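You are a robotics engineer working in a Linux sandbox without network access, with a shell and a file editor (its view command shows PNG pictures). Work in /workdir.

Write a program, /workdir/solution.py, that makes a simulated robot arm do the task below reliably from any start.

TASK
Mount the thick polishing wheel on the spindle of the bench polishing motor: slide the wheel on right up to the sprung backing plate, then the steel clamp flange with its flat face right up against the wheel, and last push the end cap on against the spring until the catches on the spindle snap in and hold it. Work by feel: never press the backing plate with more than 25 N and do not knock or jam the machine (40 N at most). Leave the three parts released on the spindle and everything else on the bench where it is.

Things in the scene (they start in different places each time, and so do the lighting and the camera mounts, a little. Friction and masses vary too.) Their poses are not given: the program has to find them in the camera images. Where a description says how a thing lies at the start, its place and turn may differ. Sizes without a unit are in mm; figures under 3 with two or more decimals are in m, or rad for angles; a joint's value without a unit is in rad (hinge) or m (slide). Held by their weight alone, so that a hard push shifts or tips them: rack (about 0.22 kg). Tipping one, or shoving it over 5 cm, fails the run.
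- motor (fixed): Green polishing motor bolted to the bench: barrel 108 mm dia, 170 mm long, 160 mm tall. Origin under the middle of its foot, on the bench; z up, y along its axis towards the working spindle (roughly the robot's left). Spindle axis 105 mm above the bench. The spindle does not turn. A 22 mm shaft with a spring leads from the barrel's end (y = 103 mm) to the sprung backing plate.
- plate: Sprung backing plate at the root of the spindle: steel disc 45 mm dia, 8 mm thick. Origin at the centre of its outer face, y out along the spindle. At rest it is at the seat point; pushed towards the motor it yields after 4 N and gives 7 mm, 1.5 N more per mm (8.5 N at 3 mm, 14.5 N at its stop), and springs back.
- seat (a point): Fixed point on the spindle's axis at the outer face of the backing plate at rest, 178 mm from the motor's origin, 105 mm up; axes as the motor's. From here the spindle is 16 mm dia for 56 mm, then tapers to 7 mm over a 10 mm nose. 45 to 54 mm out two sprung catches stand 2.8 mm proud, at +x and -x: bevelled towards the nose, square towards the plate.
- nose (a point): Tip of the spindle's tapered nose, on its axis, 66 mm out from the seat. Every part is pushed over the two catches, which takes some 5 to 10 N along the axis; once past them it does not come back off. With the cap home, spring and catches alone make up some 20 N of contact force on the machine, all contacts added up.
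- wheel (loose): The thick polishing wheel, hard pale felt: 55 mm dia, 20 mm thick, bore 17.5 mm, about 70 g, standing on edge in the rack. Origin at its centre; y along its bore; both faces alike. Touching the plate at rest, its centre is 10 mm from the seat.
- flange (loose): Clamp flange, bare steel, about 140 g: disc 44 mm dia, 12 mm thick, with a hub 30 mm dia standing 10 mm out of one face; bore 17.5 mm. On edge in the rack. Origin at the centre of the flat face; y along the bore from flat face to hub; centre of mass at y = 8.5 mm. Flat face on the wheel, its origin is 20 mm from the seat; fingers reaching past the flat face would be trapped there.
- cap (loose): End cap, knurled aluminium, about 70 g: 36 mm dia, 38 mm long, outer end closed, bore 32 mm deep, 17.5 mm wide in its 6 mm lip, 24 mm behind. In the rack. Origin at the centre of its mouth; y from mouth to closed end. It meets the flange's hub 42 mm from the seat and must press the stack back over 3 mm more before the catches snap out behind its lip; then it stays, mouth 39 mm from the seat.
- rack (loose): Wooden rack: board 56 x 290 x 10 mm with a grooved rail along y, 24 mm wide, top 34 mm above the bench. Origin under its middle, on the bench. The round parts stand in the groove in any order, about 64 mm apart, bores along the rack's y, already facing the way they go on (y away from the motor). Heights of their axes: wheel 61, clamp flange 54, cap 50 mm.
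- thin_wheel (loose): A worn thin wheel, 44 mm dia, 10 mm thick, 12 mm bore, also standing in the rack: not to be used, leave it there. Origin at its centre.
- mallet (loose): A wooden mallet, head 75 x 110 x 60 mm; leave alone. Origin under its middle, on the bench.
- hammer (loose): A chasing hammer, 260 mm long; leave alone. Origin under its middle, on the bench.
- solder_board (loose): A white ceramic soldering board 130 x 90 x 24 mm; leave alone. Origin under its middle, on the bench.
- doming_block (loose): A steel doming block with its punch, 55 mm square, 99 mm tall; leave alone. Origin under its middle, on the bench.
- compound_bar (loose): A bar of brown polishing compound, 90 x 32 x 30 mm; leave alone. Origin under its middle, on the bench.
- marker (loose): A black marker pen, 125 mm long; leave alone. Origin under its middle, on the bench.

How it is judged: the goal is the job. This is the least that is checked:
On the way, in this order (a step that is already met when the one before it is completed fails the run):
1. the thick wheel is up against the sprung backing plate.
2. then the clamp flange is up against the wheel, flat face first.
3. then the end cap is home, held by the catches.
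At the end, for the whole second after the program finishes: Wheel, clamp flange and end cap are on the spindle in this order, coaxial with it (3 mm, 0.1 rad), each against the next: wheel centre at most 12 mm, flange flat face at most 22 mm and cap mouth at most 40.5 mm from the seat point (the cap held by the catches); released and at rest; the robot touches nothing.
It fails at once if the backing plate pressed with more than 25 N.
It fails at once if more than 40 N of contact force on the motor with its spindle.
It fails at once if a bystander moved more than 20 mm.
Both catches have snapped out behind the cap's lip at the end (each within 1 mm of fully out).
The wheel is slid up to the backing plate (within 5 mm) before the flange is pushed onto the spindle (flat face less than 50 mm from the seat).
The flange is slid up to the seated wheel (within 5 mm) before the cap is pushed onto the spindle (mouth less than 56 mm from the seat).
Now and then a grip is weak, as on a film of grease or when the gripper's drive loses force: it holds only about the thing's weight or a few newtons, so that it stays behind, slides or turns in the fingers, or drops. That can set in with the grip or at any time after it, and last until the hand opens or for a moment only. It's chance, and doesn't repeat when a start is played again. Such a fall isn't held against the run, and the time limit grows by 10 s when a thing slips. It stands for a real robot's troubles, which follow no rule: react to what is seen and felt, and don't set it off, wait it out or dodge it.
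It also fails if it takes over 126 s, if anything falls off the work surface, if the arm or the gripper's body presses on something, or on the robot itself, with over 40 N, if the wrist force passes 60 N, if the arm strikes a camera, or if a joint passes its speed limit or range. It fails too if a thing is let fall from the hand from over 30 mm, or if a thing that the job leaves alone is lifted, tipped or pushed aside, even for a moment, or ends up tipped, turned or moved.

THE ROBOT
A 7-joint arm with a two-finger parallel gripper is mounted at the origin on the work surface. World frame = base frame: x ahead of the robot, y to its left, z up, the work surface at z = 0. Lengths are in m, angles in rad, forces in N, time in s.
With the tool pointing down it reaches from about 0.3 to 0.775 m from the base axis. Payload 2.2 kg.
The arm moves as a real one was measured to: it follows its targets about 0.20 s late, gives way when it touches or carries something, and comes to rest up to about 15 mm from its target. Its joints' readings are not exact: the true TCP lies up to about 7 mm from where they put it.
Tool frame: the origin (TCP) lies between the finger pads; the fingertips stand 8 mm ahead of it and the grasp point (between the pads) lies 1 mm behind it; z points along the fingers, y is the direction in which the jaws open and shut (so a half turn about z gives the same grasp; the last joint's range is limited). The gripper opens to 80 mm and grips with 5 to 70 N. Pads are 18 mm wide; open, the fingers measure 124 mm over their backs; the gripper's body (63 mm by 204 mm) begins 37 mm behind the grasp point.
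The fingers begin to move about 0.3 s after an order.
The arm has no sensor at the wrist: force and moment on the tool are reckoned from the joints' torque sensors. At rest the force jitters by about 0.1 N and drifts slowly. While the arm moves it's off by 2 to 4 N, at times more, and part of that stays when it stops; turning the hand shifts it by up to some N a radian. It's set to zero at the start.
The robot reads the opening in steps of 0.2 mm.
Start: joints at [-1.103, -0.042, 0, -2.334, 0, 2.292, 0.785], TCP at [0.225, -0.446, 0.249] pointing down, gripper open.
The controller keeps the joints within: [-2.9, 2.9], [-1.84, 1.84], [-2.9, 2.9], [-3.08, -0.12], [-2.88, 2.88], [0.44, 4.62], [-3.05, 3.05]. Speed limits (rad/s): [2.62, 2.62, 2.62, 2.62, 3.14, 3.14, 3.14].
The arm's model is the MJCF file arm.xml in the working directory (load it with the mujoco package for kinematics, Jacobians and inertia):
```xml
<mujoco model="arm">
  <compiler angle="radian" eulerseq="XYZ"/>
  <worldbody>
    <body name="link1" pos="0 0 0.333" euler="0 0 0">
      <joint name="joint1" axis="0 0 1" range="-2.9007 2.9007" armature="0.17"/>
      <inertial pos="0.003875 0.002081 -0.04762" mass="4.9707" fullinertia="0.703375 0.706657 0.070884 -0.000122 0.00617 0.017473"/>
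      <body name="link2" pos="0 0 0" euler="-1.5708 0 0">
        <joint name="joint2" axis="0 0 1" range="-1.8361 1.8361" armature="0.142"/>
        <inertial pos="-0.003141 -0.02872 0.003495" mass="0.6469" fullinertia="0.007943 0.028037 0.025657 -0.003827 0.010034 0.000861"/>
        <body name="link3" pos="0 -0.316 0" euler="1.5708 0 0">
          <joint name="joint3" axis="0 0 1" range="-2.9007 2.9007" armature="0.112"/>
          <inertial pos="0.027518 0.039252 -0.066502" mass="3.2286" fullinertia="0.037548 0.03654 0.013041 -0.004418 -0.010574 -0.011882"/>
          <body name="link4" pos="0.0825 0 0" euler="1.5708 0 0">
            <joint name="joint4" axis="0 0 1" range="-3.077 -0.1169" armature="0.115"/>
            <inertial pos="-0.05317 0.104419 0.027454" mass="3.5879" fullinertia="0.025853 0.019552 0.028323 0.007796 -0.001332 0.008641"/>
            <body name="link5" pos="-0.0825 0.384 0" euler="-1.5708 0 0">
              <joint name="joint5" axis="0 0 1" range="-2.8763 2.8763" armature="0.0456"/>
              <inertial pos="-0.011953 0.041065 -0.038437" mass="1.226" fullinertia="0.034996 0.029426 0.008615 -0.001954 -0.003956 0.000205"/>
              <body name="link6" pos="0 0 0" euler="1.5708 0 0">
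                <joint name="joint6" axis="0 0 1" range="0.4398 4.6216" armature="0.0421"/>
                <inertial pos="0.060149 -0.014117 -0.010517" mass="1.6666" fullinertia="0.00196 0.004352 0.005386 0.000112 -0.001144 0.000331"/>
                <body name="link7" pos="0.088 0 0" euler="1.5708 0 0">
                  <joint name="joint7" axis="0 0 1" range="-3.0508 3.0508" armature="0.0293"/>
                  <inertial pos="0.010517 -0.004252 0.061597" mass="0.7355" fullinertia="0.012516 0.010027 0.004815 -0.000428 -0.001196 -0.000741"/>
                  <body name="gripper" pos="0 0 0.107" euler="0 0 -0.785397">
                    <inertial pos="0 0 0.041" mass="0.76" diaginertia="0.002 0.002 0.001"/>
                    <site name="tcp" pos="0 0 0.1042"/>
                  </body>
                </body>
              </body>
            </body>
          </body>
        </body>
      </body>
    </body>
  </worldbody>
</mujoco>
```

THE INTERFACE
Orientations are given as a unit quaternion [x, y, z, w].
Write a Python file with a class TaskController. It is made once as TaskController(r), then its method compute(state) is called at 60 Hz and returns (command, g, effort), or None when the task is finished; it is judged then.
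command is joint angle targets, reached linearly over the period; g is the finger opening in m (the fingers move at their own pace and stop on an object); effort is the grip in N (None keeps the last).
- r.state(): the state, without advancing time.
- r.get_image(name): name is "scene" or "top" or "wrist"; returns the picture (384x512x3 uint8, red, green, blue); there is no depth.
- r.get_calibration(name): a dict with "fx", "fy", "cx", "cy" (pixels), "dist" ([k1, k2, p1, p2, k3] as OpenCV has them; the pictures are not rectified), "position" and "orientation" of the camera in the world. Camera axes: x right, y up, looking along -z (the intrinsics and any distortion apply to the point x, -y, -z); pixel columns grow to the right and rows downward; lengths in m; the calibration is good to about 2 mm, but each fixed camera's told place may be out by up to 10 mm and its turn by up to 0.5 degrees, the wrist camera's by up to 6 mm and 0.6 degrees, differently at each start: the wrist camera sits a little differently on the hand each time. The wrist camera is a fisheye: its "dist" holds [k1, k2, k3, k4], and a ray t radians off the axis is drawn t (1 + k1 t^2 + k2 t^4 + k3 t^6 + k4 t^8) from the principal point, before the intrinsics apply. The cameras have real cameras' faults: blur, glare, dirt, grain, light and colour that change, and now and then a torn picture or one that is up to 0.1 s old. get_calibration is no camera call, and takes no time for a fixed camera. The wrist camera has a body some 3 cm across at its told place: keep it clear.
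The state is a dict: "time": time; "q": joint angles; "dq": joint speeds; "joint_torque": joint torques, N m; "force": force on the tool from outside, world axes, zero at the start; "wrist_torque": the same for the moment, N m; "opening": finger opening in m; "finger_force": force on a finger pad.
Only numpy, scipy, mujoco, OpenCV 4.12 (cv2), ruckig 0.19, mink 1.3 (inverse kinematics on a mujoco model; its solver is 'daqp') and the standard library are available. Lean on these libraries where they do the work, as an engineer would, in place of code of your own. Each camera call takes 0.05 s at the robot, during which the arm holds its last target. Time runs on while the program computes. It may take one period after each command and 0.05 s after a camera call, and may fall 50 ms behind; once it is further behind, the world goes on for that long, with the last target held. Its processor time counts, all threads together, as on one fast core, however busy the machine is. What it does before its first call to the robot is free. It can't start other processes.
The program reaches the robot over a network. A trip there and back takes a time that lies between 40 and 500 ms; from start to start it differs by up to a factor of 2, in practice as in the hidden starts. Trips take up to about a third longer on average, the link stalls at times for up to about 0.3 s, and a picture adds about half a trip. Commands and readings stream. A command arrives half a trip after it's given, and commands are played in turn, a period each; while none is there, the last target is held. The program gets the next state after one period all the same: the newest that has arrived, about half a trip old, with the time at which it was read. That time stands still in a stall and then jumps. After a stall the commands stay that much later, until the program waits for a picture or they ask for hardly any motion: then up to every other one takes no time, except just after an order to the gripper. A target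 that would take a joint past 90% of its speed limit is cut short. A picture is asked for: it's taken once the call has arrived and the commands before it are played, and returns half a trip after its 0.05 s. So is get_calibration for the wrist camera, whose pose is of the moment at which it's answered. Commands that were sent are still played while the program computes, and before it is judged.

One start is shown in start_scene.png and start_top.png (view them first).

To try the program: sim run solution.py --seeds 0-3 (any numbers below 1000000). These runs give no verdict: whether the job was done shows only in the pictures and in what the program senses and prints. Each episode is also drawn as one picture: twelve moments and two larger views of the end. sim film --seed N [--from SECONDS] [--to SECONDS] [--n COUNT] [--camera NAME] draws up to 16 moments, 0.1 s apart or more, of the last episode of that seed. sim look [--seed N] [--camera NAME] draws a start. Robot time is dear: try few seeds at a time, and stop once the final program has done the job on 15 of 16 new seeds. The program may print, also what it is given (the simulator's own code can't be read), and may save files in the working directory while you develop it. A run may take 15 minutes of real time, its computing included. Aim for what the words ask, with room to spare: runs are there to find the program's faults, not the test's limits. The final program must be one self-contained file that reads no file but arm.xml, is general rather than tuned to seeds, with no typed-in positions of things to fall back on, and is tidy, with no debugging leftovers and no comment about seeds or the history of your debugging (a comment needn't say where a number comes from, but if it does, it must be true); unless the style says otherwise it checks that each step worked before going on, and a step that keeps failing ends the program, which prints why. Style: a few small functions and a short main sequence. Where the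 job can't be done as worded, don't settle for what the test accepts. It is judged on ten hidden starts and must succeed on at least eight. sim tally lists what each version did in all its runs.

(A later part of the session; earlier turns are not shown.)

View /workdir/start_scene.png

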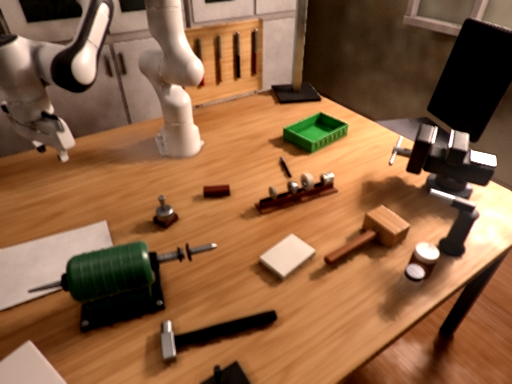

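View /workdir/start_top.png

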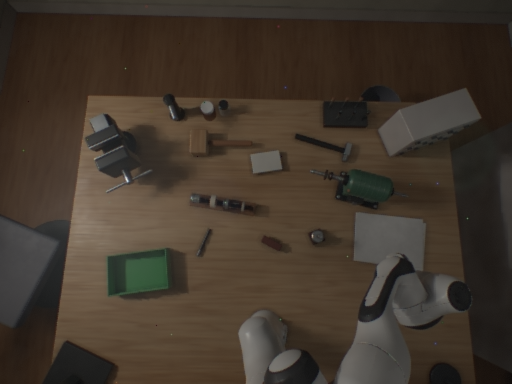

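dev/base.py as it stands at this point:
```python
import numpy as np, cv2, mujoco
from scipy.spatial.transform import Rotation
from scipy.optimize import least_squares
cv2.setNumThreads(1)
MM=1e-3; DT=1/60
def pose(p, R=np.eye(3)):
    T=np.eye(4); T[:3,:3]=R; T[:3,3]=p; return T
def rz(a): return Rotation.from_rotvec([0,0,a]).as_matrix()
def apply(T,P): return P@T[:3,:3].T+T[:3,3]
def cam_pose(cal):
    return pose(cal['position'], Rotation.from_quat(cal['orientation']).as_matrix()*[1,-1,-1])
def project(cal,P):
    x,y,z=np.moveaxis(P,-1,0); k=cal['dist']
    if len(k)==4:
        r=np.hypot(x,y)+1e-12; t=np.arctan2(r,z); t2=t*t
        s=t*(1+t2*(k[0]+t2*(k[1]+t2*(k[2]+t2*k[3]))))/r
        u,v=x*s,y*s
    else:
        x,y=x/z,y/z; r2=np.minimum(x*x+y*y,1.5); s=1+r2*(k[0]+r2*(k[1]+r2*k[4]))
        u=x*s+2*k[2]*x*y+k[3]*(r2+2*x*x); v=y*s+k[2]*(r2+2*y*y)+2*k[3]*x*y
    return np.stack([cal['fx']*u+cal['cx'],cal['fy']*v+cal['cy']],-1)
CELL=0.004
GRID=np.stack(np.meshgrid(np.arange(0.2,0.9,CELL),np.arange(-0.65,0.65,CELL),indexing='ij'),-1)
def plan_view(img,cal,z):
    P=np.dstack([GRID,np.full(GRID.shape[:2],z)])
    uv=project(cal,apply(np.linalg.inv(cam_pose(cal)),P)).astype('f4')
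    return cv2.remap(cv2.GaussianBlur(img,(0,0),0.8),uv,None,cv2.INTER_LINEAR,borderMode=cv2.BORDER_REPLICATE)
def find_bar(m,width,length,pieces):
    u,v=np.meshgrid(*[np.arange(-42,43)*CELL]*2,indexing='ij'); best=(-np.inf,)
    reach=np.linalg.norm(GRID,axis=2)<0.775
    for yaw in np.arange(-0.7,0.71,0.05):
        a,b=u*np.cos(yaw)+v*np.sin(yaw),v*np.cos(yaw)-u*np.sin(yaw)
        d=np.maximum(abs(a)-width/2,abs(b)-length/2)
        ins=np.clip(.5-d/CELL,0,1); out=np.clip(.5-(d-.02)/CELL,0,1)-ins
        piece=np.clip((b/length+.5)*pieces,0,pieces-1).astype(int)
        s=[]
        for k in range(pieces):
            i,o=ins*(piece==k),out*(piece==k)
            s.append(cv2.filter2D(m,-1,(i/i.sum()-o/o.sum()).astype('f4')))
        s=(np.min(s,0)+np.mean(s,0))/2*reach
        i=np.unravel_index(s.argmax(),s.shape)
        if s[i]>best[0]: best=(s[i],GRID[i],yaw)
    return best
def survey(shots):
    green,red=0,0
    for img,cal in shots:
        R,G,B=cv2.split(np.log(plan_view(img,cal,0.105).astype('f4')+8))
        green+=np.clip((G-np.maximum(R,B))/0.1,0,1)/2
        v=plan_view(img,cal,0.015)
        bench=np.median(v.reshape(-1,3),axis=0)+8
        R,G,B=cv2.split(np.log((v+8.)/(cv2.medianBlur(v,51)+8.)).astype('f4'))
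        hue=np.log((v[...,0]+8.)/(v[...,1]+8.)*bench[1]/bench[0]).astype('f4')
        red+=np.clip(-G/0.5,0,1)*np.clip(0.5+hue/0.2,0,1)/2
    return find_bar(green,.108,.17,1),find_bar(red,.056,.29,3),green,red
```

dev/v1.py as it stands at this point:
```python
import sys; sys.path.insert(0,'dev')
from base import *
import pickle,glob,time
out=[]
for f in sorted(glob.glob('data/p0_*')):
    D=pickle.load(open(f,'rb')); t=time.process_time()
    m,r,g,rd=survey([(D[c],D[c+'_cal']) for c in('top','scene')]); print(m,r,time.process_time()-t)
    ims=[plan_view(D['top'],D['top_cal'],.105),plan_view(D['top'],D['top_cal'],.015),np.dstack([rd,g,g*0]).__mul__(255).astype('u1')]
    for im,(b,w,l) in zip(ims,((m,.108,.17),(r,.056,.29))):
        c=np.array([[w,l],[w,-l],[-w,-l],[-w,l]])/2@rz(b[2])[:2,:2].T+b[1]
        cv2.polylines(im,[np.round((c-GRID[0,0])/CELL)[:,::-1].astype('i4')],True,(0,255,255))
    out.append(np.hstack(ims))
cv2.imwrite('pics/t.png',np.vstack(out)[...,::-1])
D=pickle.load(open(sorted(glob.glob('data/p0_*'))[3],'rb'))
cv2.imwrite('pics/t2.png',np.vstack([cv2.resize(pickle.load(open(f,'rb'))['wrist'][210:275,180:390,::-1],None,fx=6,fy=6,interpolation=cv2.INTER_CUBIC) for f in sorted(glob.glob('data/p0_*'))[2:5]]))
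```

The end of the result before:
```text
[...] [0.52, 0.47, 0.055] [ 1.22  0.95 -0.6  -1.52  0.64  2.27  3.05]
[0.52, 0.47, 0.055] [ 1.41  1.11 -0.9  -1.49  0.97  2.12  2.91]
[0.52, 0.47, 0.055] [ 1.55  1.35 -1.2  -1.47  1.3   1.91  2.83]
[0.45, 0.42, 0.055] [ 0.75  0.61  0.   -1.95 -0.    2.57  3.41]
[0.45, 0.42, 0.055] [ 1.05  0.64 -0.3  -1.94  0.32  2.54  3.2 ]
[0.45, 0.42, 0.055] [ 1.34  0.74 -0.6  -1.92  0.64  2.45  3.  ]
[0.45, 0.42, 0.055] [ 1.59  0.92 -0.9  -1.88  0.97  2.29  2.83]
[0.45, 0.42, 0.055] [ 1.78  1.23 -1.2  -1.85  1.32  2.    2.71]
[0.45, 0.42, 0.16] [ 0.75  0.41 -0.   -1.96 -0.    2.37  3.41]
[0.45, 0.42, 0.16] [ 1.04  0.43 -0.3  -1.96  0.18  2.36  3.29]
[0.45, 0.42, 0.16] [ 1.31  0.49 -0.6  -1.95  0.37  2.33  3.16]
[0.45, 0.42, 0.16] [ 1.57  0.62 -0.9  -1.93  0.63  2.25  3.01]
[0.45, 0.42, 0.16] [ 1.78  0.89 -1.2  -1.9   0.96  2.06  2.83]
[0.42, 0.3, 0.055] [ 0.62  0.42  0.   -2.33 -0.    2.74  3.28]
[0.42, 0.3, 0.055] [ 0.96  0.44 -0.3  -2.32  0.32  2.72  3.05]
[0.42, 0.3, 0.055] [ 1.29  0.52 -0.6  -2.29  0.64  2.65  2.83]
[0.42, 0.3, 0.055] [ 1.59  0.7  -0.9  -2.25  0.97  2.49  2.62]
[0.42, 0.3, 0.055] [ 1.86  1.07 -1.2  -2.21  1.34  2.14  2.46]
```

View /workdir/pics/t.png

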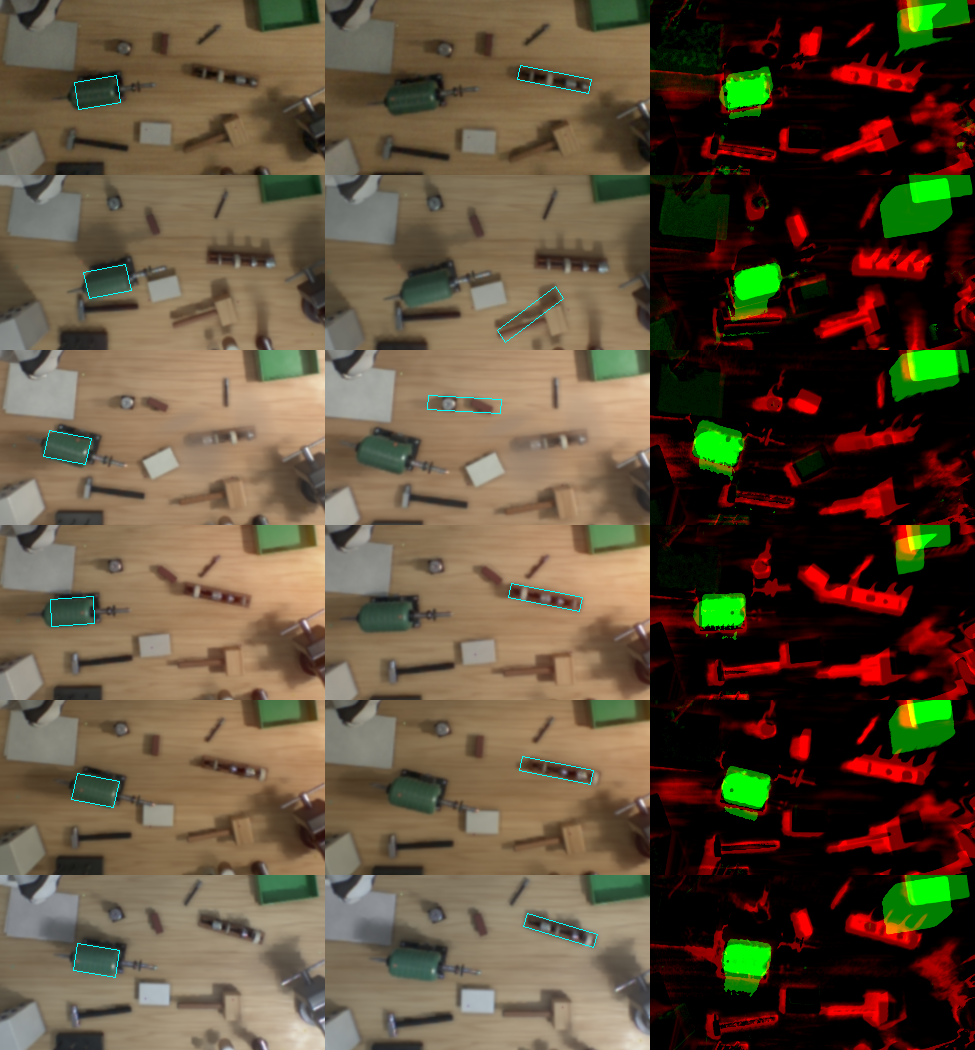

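```bash
cd /workdir; sed -i 's/find_bar(red,.056,.29,3)/find_bar(red,.056,.29,6)/; s/reach=np.linalg.norm(GRID,axis=2)<0.775/reach=np.linalg.norm(GRID,axis=2)<0.74/' dev/base.py; python dev/v1.py
cat > dev/arm0.py <<'E'
import mink, pickle, time
DOWN=np.array([[0,-1,0],[-1,0,0],[0,0,-1.]])
class TaskController:
    def __init__(s,r):
        s.m=mujoco.MjModel.from_xml_path('arm.xml'); s.cfg=mink.Configuration(s.m); s.d=mujoco.MjData(s.m)
        s.task=mink.FrameTask('tcp','site',1.,.3); s.post=mink.PostureTask(s.m,np.array([0,0,.1,0,0,0,0]))
        s.r=r; s.st=r.state(); s.cfg.update(s.st['q']); s.g=.08; s.log=[]; s.shots=[]; s.bias=np.zeros(7); s.tag=''
        T=s.fk(s.st['q']); s.x=np.r_[T[:3,3],Rotation.from_matrix(T[:3,:3]@DOWN.T).as_rotvec()[2]]
        s.run=s.main(); s.q=s.st['q'].copy(); s.dith=0
    def fk(s,q):
        s.d.qpos[:]=q; mujoco.mj_kinematics(s.m,s.d); return pose(s.d.site_xpos[0],s.d.site_xmat[0].reshape(3,3))
    def ik(s,x):
        s.task.set_target(mink.SE3.from_matrix(pose(x[:3],rz(x[3])@DOWN)))
        q=np.zeros(7); q[2]=-np.clip((2.356+np.arctan2(x[1],x[0])-x[3]-2.7)/.7,0,1.1); s.post.set_target(q)
        for _ in range(2):
            s.cfg.integrate_inplace(mink.solve_ik(s.cfg,[s.task,s.post],DT,'daqp',1e-8,limits=[]),DT)
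        s.q=s.cfg.q; s.x=x
    def move(s,x,T):
        x0=s.x.copy(); n=int(T*60)
        for i in range(1,n+1):
            u=i/n; s.ik(x0+(x-x0)*u**3*(10-15*u+6*u*u)); yield
    def ramp(s,d,T):
        x0=s.x.copy(); n=int(T*60)
        for i in range(1,n+1):
            s.ik(x0+np.array(d)*i/n); yield
    def wait(s,T):
        for i in range(int(T*60)): yield
    def shot(s,tag):
        im=s.r.get_image('wrist'); st=s.r.state()
        s.shots.append(dict(tag=tag,img=im,st=st,cal=s.cal))
    def compute(s,st):
        s.st=st
        try: next(s.run)
        except StopIteration:
            pickle.dump(dict(log=s.log,shots=s.shots,fixed=s.fixed),open('data/p1_%d.pkl'%(time.time_ns()//1000000),'wb')); return None
        n=len(s.log)
        c=s.q+s.bias+s.dith*np.sin(2*np.pi*n*DT*np.array([7.5,6,7.5,6,7.5,6,7.5])+np.arange(7))
        s.log.append(dict(st,cmd=c,ref=s.q.copy(),tag=s.tag))
        return c,s.g,30
    def main(s):
        r=s.r
        s.fixed=[(r.get_image(c),r.get_calibration(c)) for c in('top','scene')]
        s.cal=r.get_calibration('wrist'); s.shot('start')
        m,k,_,_=survey(s.fixed); print(m,k)
        M=lambda y,z,x=0: np.r_[m[1]+(rz(m[2])@[x,y+.178,0])[:2],z,m[2]]
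        K=lambda y,z: np.r_[k[1]+(rz(k[2])@[0,y,0])[:2],z,k[2]]
        s.tag='go'
        yield from s.move(M(.09,.24),2.5); yield from s.wait(.6); s.shot('m_high')
        yield from s.move(M(.06,.165),1); yield from s.wait(.6); s.shot('m_mid')
        yield from s.move(M(.105,.12),1); yield from s.wait(.6); s.shot('m_low')
        s.g=.04; yield from s.wait(1); s.shot('m_low40'); s.g=.08
        yield from s.move(M(.105,.2),1)
        if DYN:
          for s.dith in (0,.006,.015):
            s.tag='ramp%g'%s.dith
            yield from s.wait(.5)
            yield from s.ramp([0,-.04,0,0],2); yield from s.wait(.5); yield from s.ramp([0,.04,0,0],2); yield from s.wait(.5)
            yield from s.ramp([0,0,.02,0],1.5);yield from s.ramp([0,0,-.02,0],1.5); yield from s.wait(.5)
        s.dith=0; s.tag='rack'
        yield from s.move(K(.12,.2),2.2); yield from s.wait(.6); s.shot('r_high')
        yield from s.move(K(.1,.12),1); yield from s.wait(.6); s.shot('r_low')
        yield from s.move(K(-.03,.12),1); yield from s.wait(.6); s.shot('r_low2')
E
(cat dev/base.py; echo DYN=1; cat dev/arm0.py) > dev/probe1.py; time sim run dev/probe1.py --seeds 0
```

```text
(np.float32(0.6106305), array([ 0.568, -0.262]), np.float64(0.1500000000000008)) (np.float32(0.3809645), array([0.512, 0.246]), np.float64(-0.1999999999999995)) 0.889479152
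(np.float32(0.66025364), array([ 0.624, -0.222]), np.float64(0.20000000000000084)) (np.float32(0.24592322), array([0.544, 0.33 ]), np.float64(6.661338147750939e-16)) 0.877797154
(np.float32(0.54797125), array([ 0.588, -0.382]), np.float64(-0.1999999999999995)) (np.float32(0.38446254), array([ 0.416, -0.106]), np.float64(-0.04999999999999938)) 0.7523253329999999
(np.float32(0.6679083), array([ 0.544, -0.362]), np.float64(0.05000000000000071)) (np.float32(0.40978748), array([0.488, 0.238]), np.float64(-0.1999999999999995)) 0.6855397240000003
(np.float32(0.6394262), array([ 0.56, -0.27]), np.float64(-0.1999999999999995)) (np.float32(0.45117372), array([0.48 , 0.278]), np.float64(-0.1999999999999995)) 0.6961574490000002
(np.float32(0.58669084), array([ 0.54 , -0.266]), np.float64(-0.14999999999999947)) (np.float32(0.33933675), array([0.416, 0.278]), np.float64(-0.2999999999999996)) 0.713607691
seed 0: ran (47.9 s, 0.89 s of it while the program computed)
  peaks (forces smoothed over 0.04 s; joint_speed as a share of its limit): {'wrist_N': 2.24, 'joint_speed': 0.39}
  printed:
    (np.float32(0.54797125), array([ 0.588, -0.382]), np.float64(-0.1999999999999995)) (np.float32(0.38446254), array([ 0.416, -0.106]), np.float64(-0.04999999999999938))
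seed 0 drawn, picture: /workdir/pics/film_7_0.png
1 run

real	1m23.531s
user	0m0.030s
sys	0m0.004s
```

```bash
cd /workdir; cat > dev/v2.py <<'E'
import sys; sys.path.insert(0,'dev')
from base import *
import pickle,glob
D=pickle.load(open(sorted(glob.glob('data/p1_*'))[-1],'rb'))
m,r,g,rd=survey(D['fixed']); print(r, rd.min(), rd.max(), np.isnan(rd).sum())
i,j=np.round((r[1]-GRID[0,0])/CELL).astype(int); np.set_printoptions(linewidth=200,precision=1,suppress=True); print(rd[i-12:i+13:2,j-40:j+41:4])
cv2.imwrite('pics/t.png',cv2.resize(rd*255,None,fx=3,fy=3))
S=D['shots']; 
cv2.imwrite('pics/w.png',np.vstack([np.hstack([cv2.resize(s['img'][40:300,100:420],None,fx=2.4,fy=2.4,interpolation=cv2.INTER_CUBIC) for s in S[a:a+2]]) for a in (1,3)])[...,::-1])
E
python dev/v2.py
```

View /workdir/pics/film_7_0.png

View /workdir/pics/w.png

```text
(np.float32(0.38446254), array([ 0.416, -0.106]), np.float64(-0.04999999999999938)) 0.0 1.0 0
[[0.  0.  0.  0.  0.  0.  0.5 0.  0.  0.  0.  0.  0.  0.  0.5 0.5 0.4 0.1 0.  0.  0. ]
 [0.  0.  0.  0.  0.  0.1 0.5 0.1 0.  0.  0.  0.  0.  0.5 0.5 0.5 0.5 0.4 0.1 0.  0. ]
 [0.  0.  0.  0.1 0.2 0.5 0.7 0.6 0.2 0.  0.  0.  0.  0.5 0.5 0.5 0.5 0.5 0.4 0.  0. ]
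 [0.  0.1 0.1 0.5 0.7 0.7 0.5 0.5 0.8 0.4 0.  0.3 0.4 0.8 0.6 0.5 0.5 0.5 0.5 0.1 0. ]
 [0.1 0.1 0.3 0.6 0.7 0.7 0.5 0.5 0.5 0.4 0.  0.6 0.8 1.  1.  0.6 0.6 0.5 0.5 0.1 0. ]
 [0.1 0.1 0.4 0.6 0.7 0.6 0.5 0.5 0.5 0.3 0.  0.6 0.8 1.  1.  1.  0.7 0.6 0.5 0.  0. ]
 [0.1 0.2 0.5 0.6 0.7 0.6 0.5 0.5 0.5 0.4 0.2 0.7 0.8 1.  1.  1.  1.  0.7 0.5 0.  0. ]
 [0.1 0.2 0.6 0.7 0.7 0.6 0.5 0.5 0.  0.3 0.1 0.6 0.7 1.  1.  1.  1.  1.  0.5 0.  0. ]
 [0.  0.1 0.4 0.7 0.7 0.8 0.5 0.5 0.7 0.2 0.  0.2 0.5 0.9 1.  1.  1.  1.  0.3 0.  0. ]
 [0.  0.  0.1 0.4 0.2 0.3 0.4 0.4 0.8 0.  0.  0.  0.1 0.5 0.9 1.  1.  1.  0.2 0.  0. ]
 [0.  0.  0.  0.  0.  0.  0.1 0.1 0.2 0.  0.  0.  0.  0.2 0.3 0.8 0.9 0.8 0.1 0.  0. ]
 [0.  0.  0.  0.  0.  0.  0.  0.  0.  0.  0.  0.  0.  0.  0.  0.1 0.3 0.3 0.  0.  0. ]
 [0.  0.  0.  0.  0.  0.  0.  0.  0.  0.  0.  0.  0.  0.  0.  0.  0.  0.  0.  0.  0. ]]
[ WARN:0@1.183] global loadsave.cpp:1063 imwrite_ Unsupported depth image for selected encoder is fallbacked to CV_8U.
```

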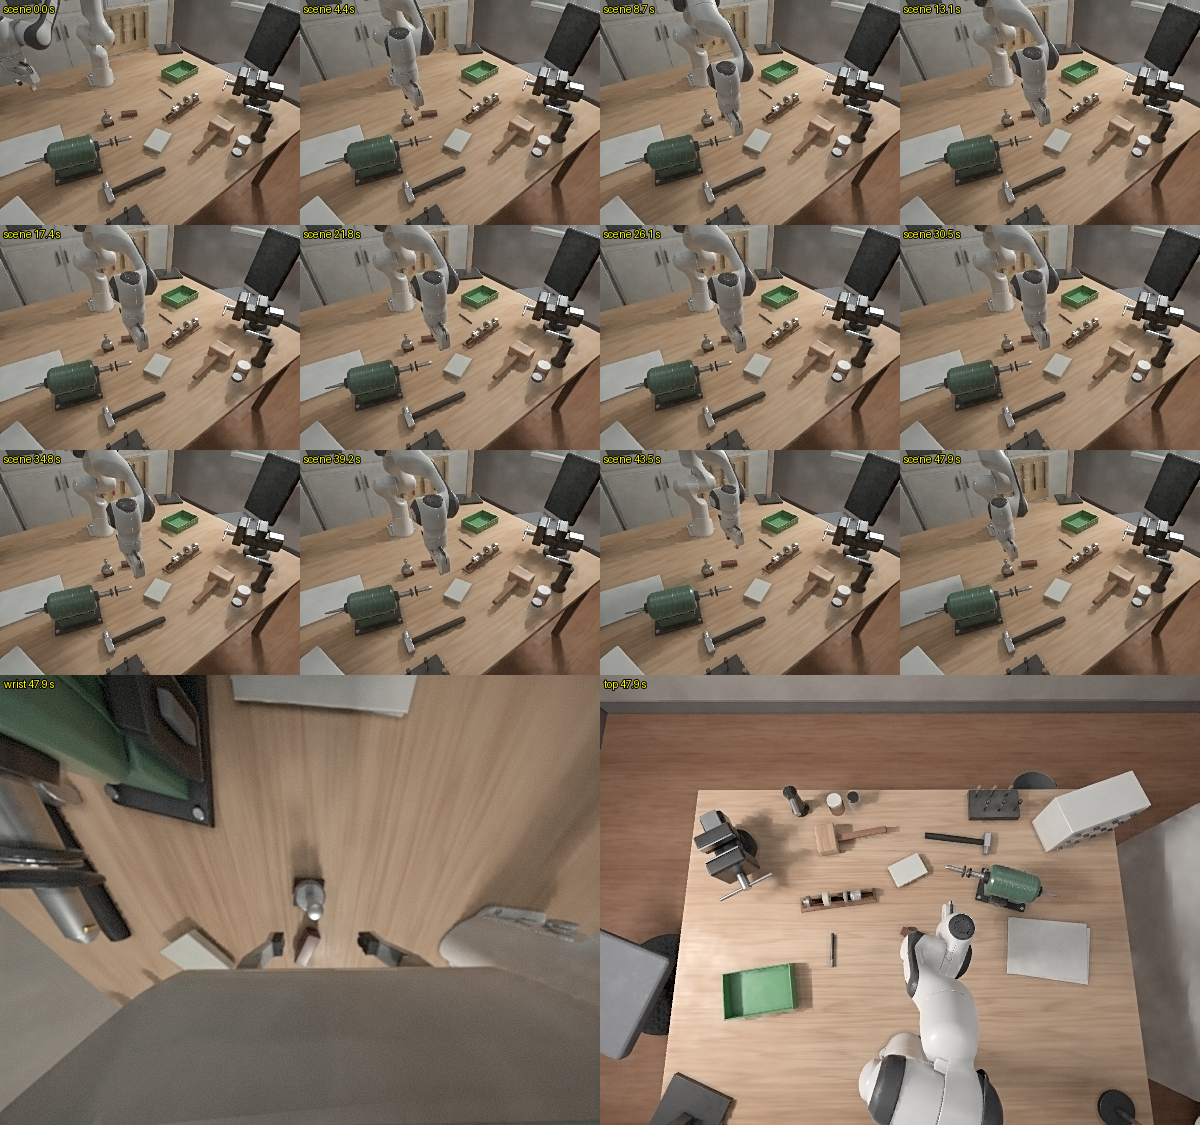

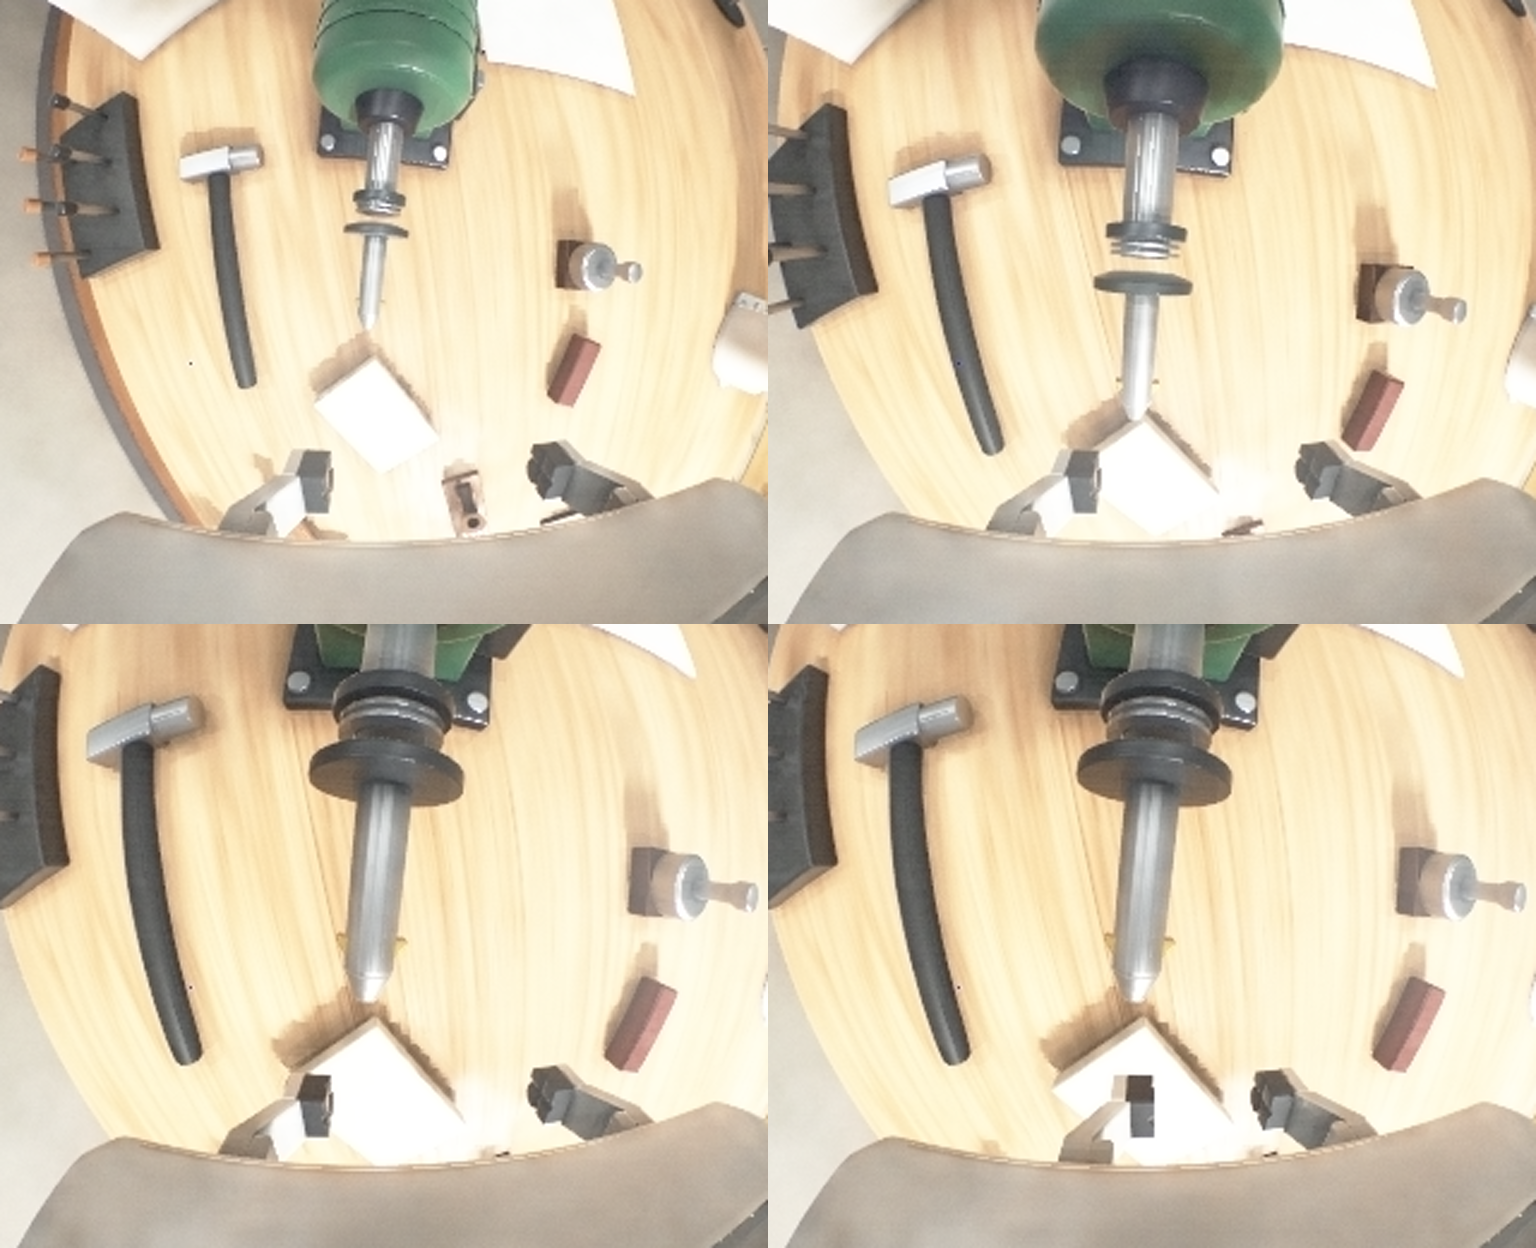

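```bash
cd /workdir; cat > dev/plot.py <<'E'
import numpy as np, cv2
COL=[(0,0,220),(0,150,0),(220,0,0),(0,160,220),(180,0,180),(160,160,0),(0,0,0)]
def plot(t,panels,fn,W=1500,H=190,marks=()):
    out=[]
    for name,Y in panels:
        Y=np.asarray(Y).reshape(len(t),-1); im=np.full((H,W,3),255,'u1'); lo,hi=np.nanmin(Y),np.nanmax(Y); hi+=1e-9
        X=lambda v:60+(v-t[0])/(t[-1]-t[0])*(W-70); Z=lambda v:H-15-(v-lo)/(hi-lo)*(H-25)
        def ticks(a,b,n):
            s=10**np.floor(np.log10((b-a)/n)); s*=min(k for k in(1,2,5,10) if (b-a)/(s*k)<=n); return np.arange(np.ceil(a/s)*s,b,s)
        for v in ticks(lo,hi,8):
            cv2.line(im,(60,int(Z(v))),(W,int(Z(v))),(225,)*3); cv2.putText(im,'%.4g'%round(v,8),(2,int(Z(v))+4),0,.4,(0,0,0))
        for v in ticks(t[0],t[-1],30):
            cv2.line(im,(int(X(v)),0),(int(X(v)),H-15),(225,)*3); cv2.putText(im,'%.4g'%v,(int(X(v))-8,H-2),0,.4,(0,0,0))
        for k in range(Y.shape[1]):
            cv2.polylines(im,[(np.c_[X(t),Z(Y[:,k])]*16).astype('i4')],False,COL[k%7],1,cv2.LINE_AA,4)
        cv2.putText(im,name,(65,14),0,.5,(0,0,0)); out.append(im)
    cv2.imwrite(fn,np.vstack(out))
E
cat > dev/d1.py <<'E'
import sys; sys.path.insert(0,'dev')
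from base import *; from plot import plot
import pickle,glob
np.set_printoptions(linewidth=200,precision=3,suppress=True)
D=pickle.load(open(sorted(glob.glob('data/p1_*'))[0],'rb')); L=D['log']
m=mujoco.MjModel.from_xml_path('arm.xml'); d=mujoco.MjData(m)
A=lambda k:np.array([l[k] for l in L])
def fk(q):
    d.qpos[:]=q; mujoco.mj_forward(m,d); J=np.zeros((6,7)); mujoco.mj_jacSite(m,d,J[:3],J[3:],0); return d.site_xpos[0].copy(),d.qfrc_bias.copy(),J
t=A('time'); P,G,J=map(np.array,zip(*[fk(q) for q in A('q')])); Pr=np.array([fk(q)[0] for q in A('ref')])
tag=A('tag'); s=np.array([x.startswith('ramp') for x in tag]); i0=np.argmax(s)
plot(t[s],[('pos, ref',np.c_[P-Pr[i0],Pr-Pr[i0]][s]*1e3),('err',(P-Pr)[s]*1e3),('qerr',(A('q')-A('ref'))[s]*1e3),('F',A('force')[s]),('tau-g',(A('joint_torque')-G)[s]),('M',A('wrist_torque')[s])],'pics/t.png')
plot(t,[('pos',np.c_[P,Pr]*1e3),('err',np.clip(P-Pr,-.02,.02)*1e3),('qerr',np.clip(A('q')-A('ref'),-.05,.05)*1e3),('F',A('force')),('tau-g',(A('joint_torque')-G)),('dt',np.clip(np.gradient(t),0,.1))],'pics/t2.png')
E
python dev/d1.py
```

View /workdir/pics/t.png

View /workdir/pics/t2.png

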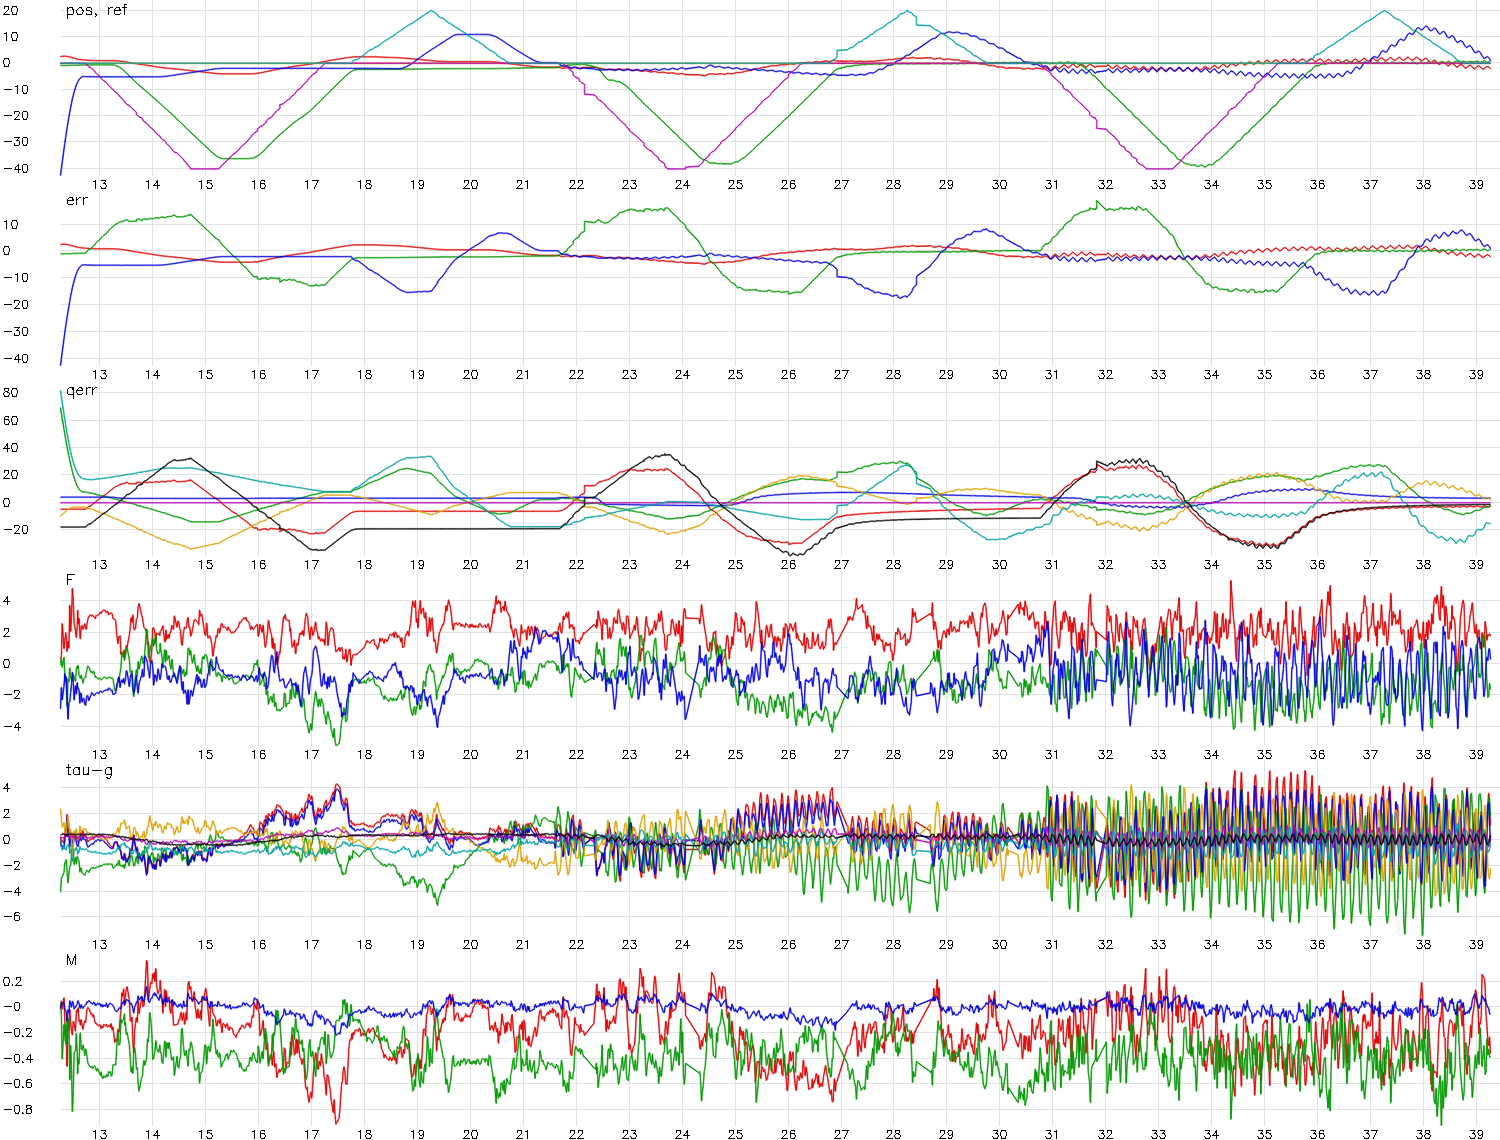

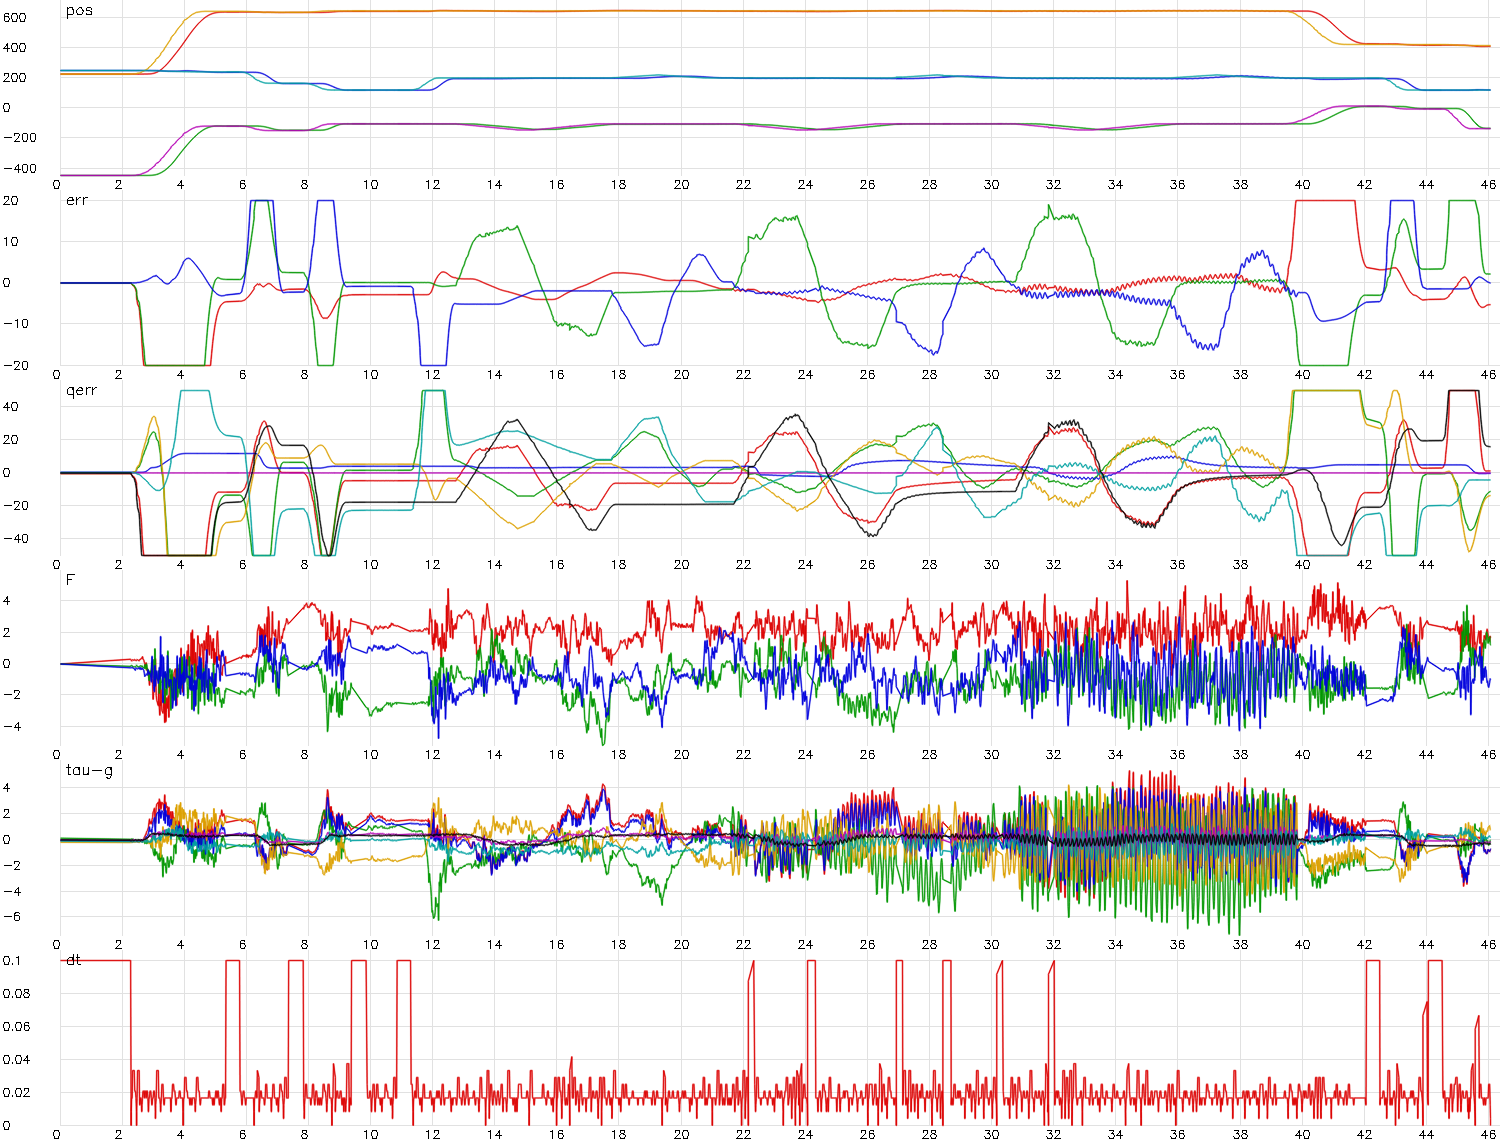

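```bash
cd /workdir; cat > dev/d2.py <<'E'
exec(open('dev/d1.py').read().split("tag=A")[0])
q=A('q'); dq=A('dq'); c=A('cmd'); tau=A('joint_torque')-G
# send-time of commands: resync after pictures
ts=t.copy()
jumps=[0]+[i for i in range(1,len(t)) if t[i]-t[i-1]>.35]+[len(t)]
print(jumps,t[jumps[:-1]])
segs=[]
for a,b in zip(jumps[:-1],jumps[1:]):
    if b-a<50: continue
    if b-a>1000: b=a+int(10.3*60)
    ts[a:b]=np.arange(b-a)/60+np.median(t[a:b]-np.arange(b-a)/60); segs.append((a,b))
Kq=np.array([40,30,50,25,35,25,10.]);Kqd=np.array([4,6,5,5,3,2,1.])
for delay in np.arange(.2,.42,.02):
    X=[];Y=[]
    for a,b in segs:
        cc=np.array([np.interp(t[a:b]-delay,ts[a:b],c[a:b,j]) for j in range(7)]).T
        for i in range(a,b):
            e=cc[i-a]-q[i]; Jv,Jw=J[i][:3],J[i][3:]
            X.append(np.c_[np.diag(e),Jv.T@Jv@e,Jw.T@Jw@e,-np.diag(dq[i]),-Jv.T@Jv@dq[i],-Jw.T@Jw@dq[i]]); Y.append(tau[i])
    w=np.tile([1,1,1,1,2,3,6],len(Y)); X=np.vstack(X)*w[:,None];Y=np.hstack(Y)*w
    s=np.linalg.lstsq(X,Y,rcond=None)[0]; print(round(delay,2),np.std(Y-X@s).round(3),s.round(1))
print('rest')
for sh in D['shots']:
    i=np.searchsorted(t,sh['st']['time']-.2)-1; Jv,Jw=J[i][:3],J[i][3:]
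    e=c[i]-sh['st']['q']; K=np.diag(Kq)+400*Jv.T@Jv+15*Jw.T@Jw
    print(sh['tag'],e*1e3,K@e,sh['st']['joint_torque']-fk(sh['st']['q'])[1])
E
python dev/d2.py
```

```text
[0, 1, 187, 283, 379, 439, 2287, 2383, 2478] [ 0.     2.258  5.767  7.817  9.842 11.275 42.483 44.492]
0.2 1.094 [ 29.6  22.3 -23.   23.5 -26.8  13.4   5.5  88.1   9.    8.1   6.1   0.3   7.5  -1.2   2.4   1.8   7.5   1.6]
0.22 1.071 [ 36.3  26.1 -21.4  26.  -29.1  15.3   7.4  96.8   7.6   9.4   7.    1.8   8.1  -0.6   2.8   2.1   8.2   1.1]
0.24 1.044 [ 44.8  30.5 -19.3  28.3 -26.2  17.4   9.7 106.5   5.8  10.8   8.    3.2   8.6   0.4   3.1   2.5   8.9   0.6]
0.26 1.015 [ 55.4  35.5 -16.4  30.2 -48.   19.8  12.6 117.4   3.4  12.4   9.    4.2   8.8   1.4   3.4   3.    9.5  -0.1]
0.28 0.984 [ 67.9  41.2 -12.7  31.3 -83.7  22.6  16.1 129.5   0.4  14.    9.9   5.    8.8   2.7   3.7   3.4  10.   -0.8]
0.3 0.95 [  81.6   47.2   -8.4   31.4 -323.3   25.7   20.1  143.5   -3.3   15.3   10.8    5.2    8.4    3.6    4.     3.8   10.4   -1.5]
0.32 0.908 [    94.9     53.2     -3.8     30.3 -10566.6     29.1     24.7    159.4     -7.7     16.      11.4      3.9      7.7      0.1      4.2      4.1     11.      -2.1]
0.34 0.88 [   106.8     59.1      1.3     28.4 -11263.5     32.4     29.1    173.6    -11.9     15.9     11.8      2.5      6.8      0.9      4.2      4.3     10.4     -2.6]
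0.36 0.861 [   114.7     63.9      6.3     26.  -11936.5     35.2     33.     185.4    -15.9     14.9     11.7      0.4      5.8      1.4      4.       4.2      9.      -2.9]
0.38 0.854 [   117.4     67.2     11.      23.5 -12535.5     37.5     36.2    193.5    -19.1     12.9     11.2     -2.3      4.9      1.6      3.6      3.8      6.6     -2.9]
0.4 0.857 [   115.6     68.7     14.9     21.3 -13028.7     39.      38.4    197.2    -21.5     10.5     10.2     -5.1      4.       1.6      3.       3.3      3.5     -2.7]
rest
start [ 0.441  0.091 -0.416  0.163 -0.007 -0.269  0.03 ] [ 0.02   0.005 -0.018  0.002  0.    -0.009  0.   ] [ 0.059  0.266  0.014 -0.427 -0.02  -0.231 -0.039]
m_high [ 11.594  13.408 -11.81   29.235  -0.012 -21.879  17.555] [ 0.197 -0.35  -0.859  1.763  0.089 -0.161  0.43 ] [ 1.589 -0.391  0.526  1.463  0.424 -0.556  0.353]
m_mid [ -0.252  -6.467  -2.978  -9.06   -0.01   21.688 -16.755] [-0.35  -1.184 -0.522  0.76  -0.239  1.074 -0.376] [-0.943 -0.492 -1.091 -1.064 -0.194 -0.047 -0.303]
m_low [ 4.688 -1.628 -4.079 -5.344 -0.004 22.581 17.706] [ 0.03  -0.772 -0.339  0.766  0.164  1.114  0.424] [ 1.669  0.679  1.355 -1.325  0.442  0.029  0.363]
m_low40 [ 4.697 -1.639 -4.081 -5.336 -0.012 22.58  17.706] [ 0.032 -0.776 -0.338  0.769  0.163  1.115  0.424] [ 1.494  0.805  1.217 -1.369  0.446  0.075  0.341]
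r_high [ 11.956 -30.613  -4.958 -26.953  -0.01   24.278  20.756] [ 0.795 -1.956  0.043 -0.104  0.245  0.917  0.413] [ 1.498 -2.345  0.725 -1.347  0.339  0.203  0.378]
r_low [ -2.913   0.475  -4.883  -0.177  -0.015  19.629 -19.517] [-0.49  -0.846 -0.63   1.297 -0.177  1.161 -0.371] [ 0.314 -0.026  0.204 -0.524 -0.09   0.325 -0.472]
r_low2 [ -1.218  10.994   0.242  13.607  -0.026   4.237 -15.657] [ 0.1   -0.269  0.158  1.638 -0.201  0.691 -0.377] [-0.526  0.101 -0.507  0.772 -0.175  0.182 -0.341]
```

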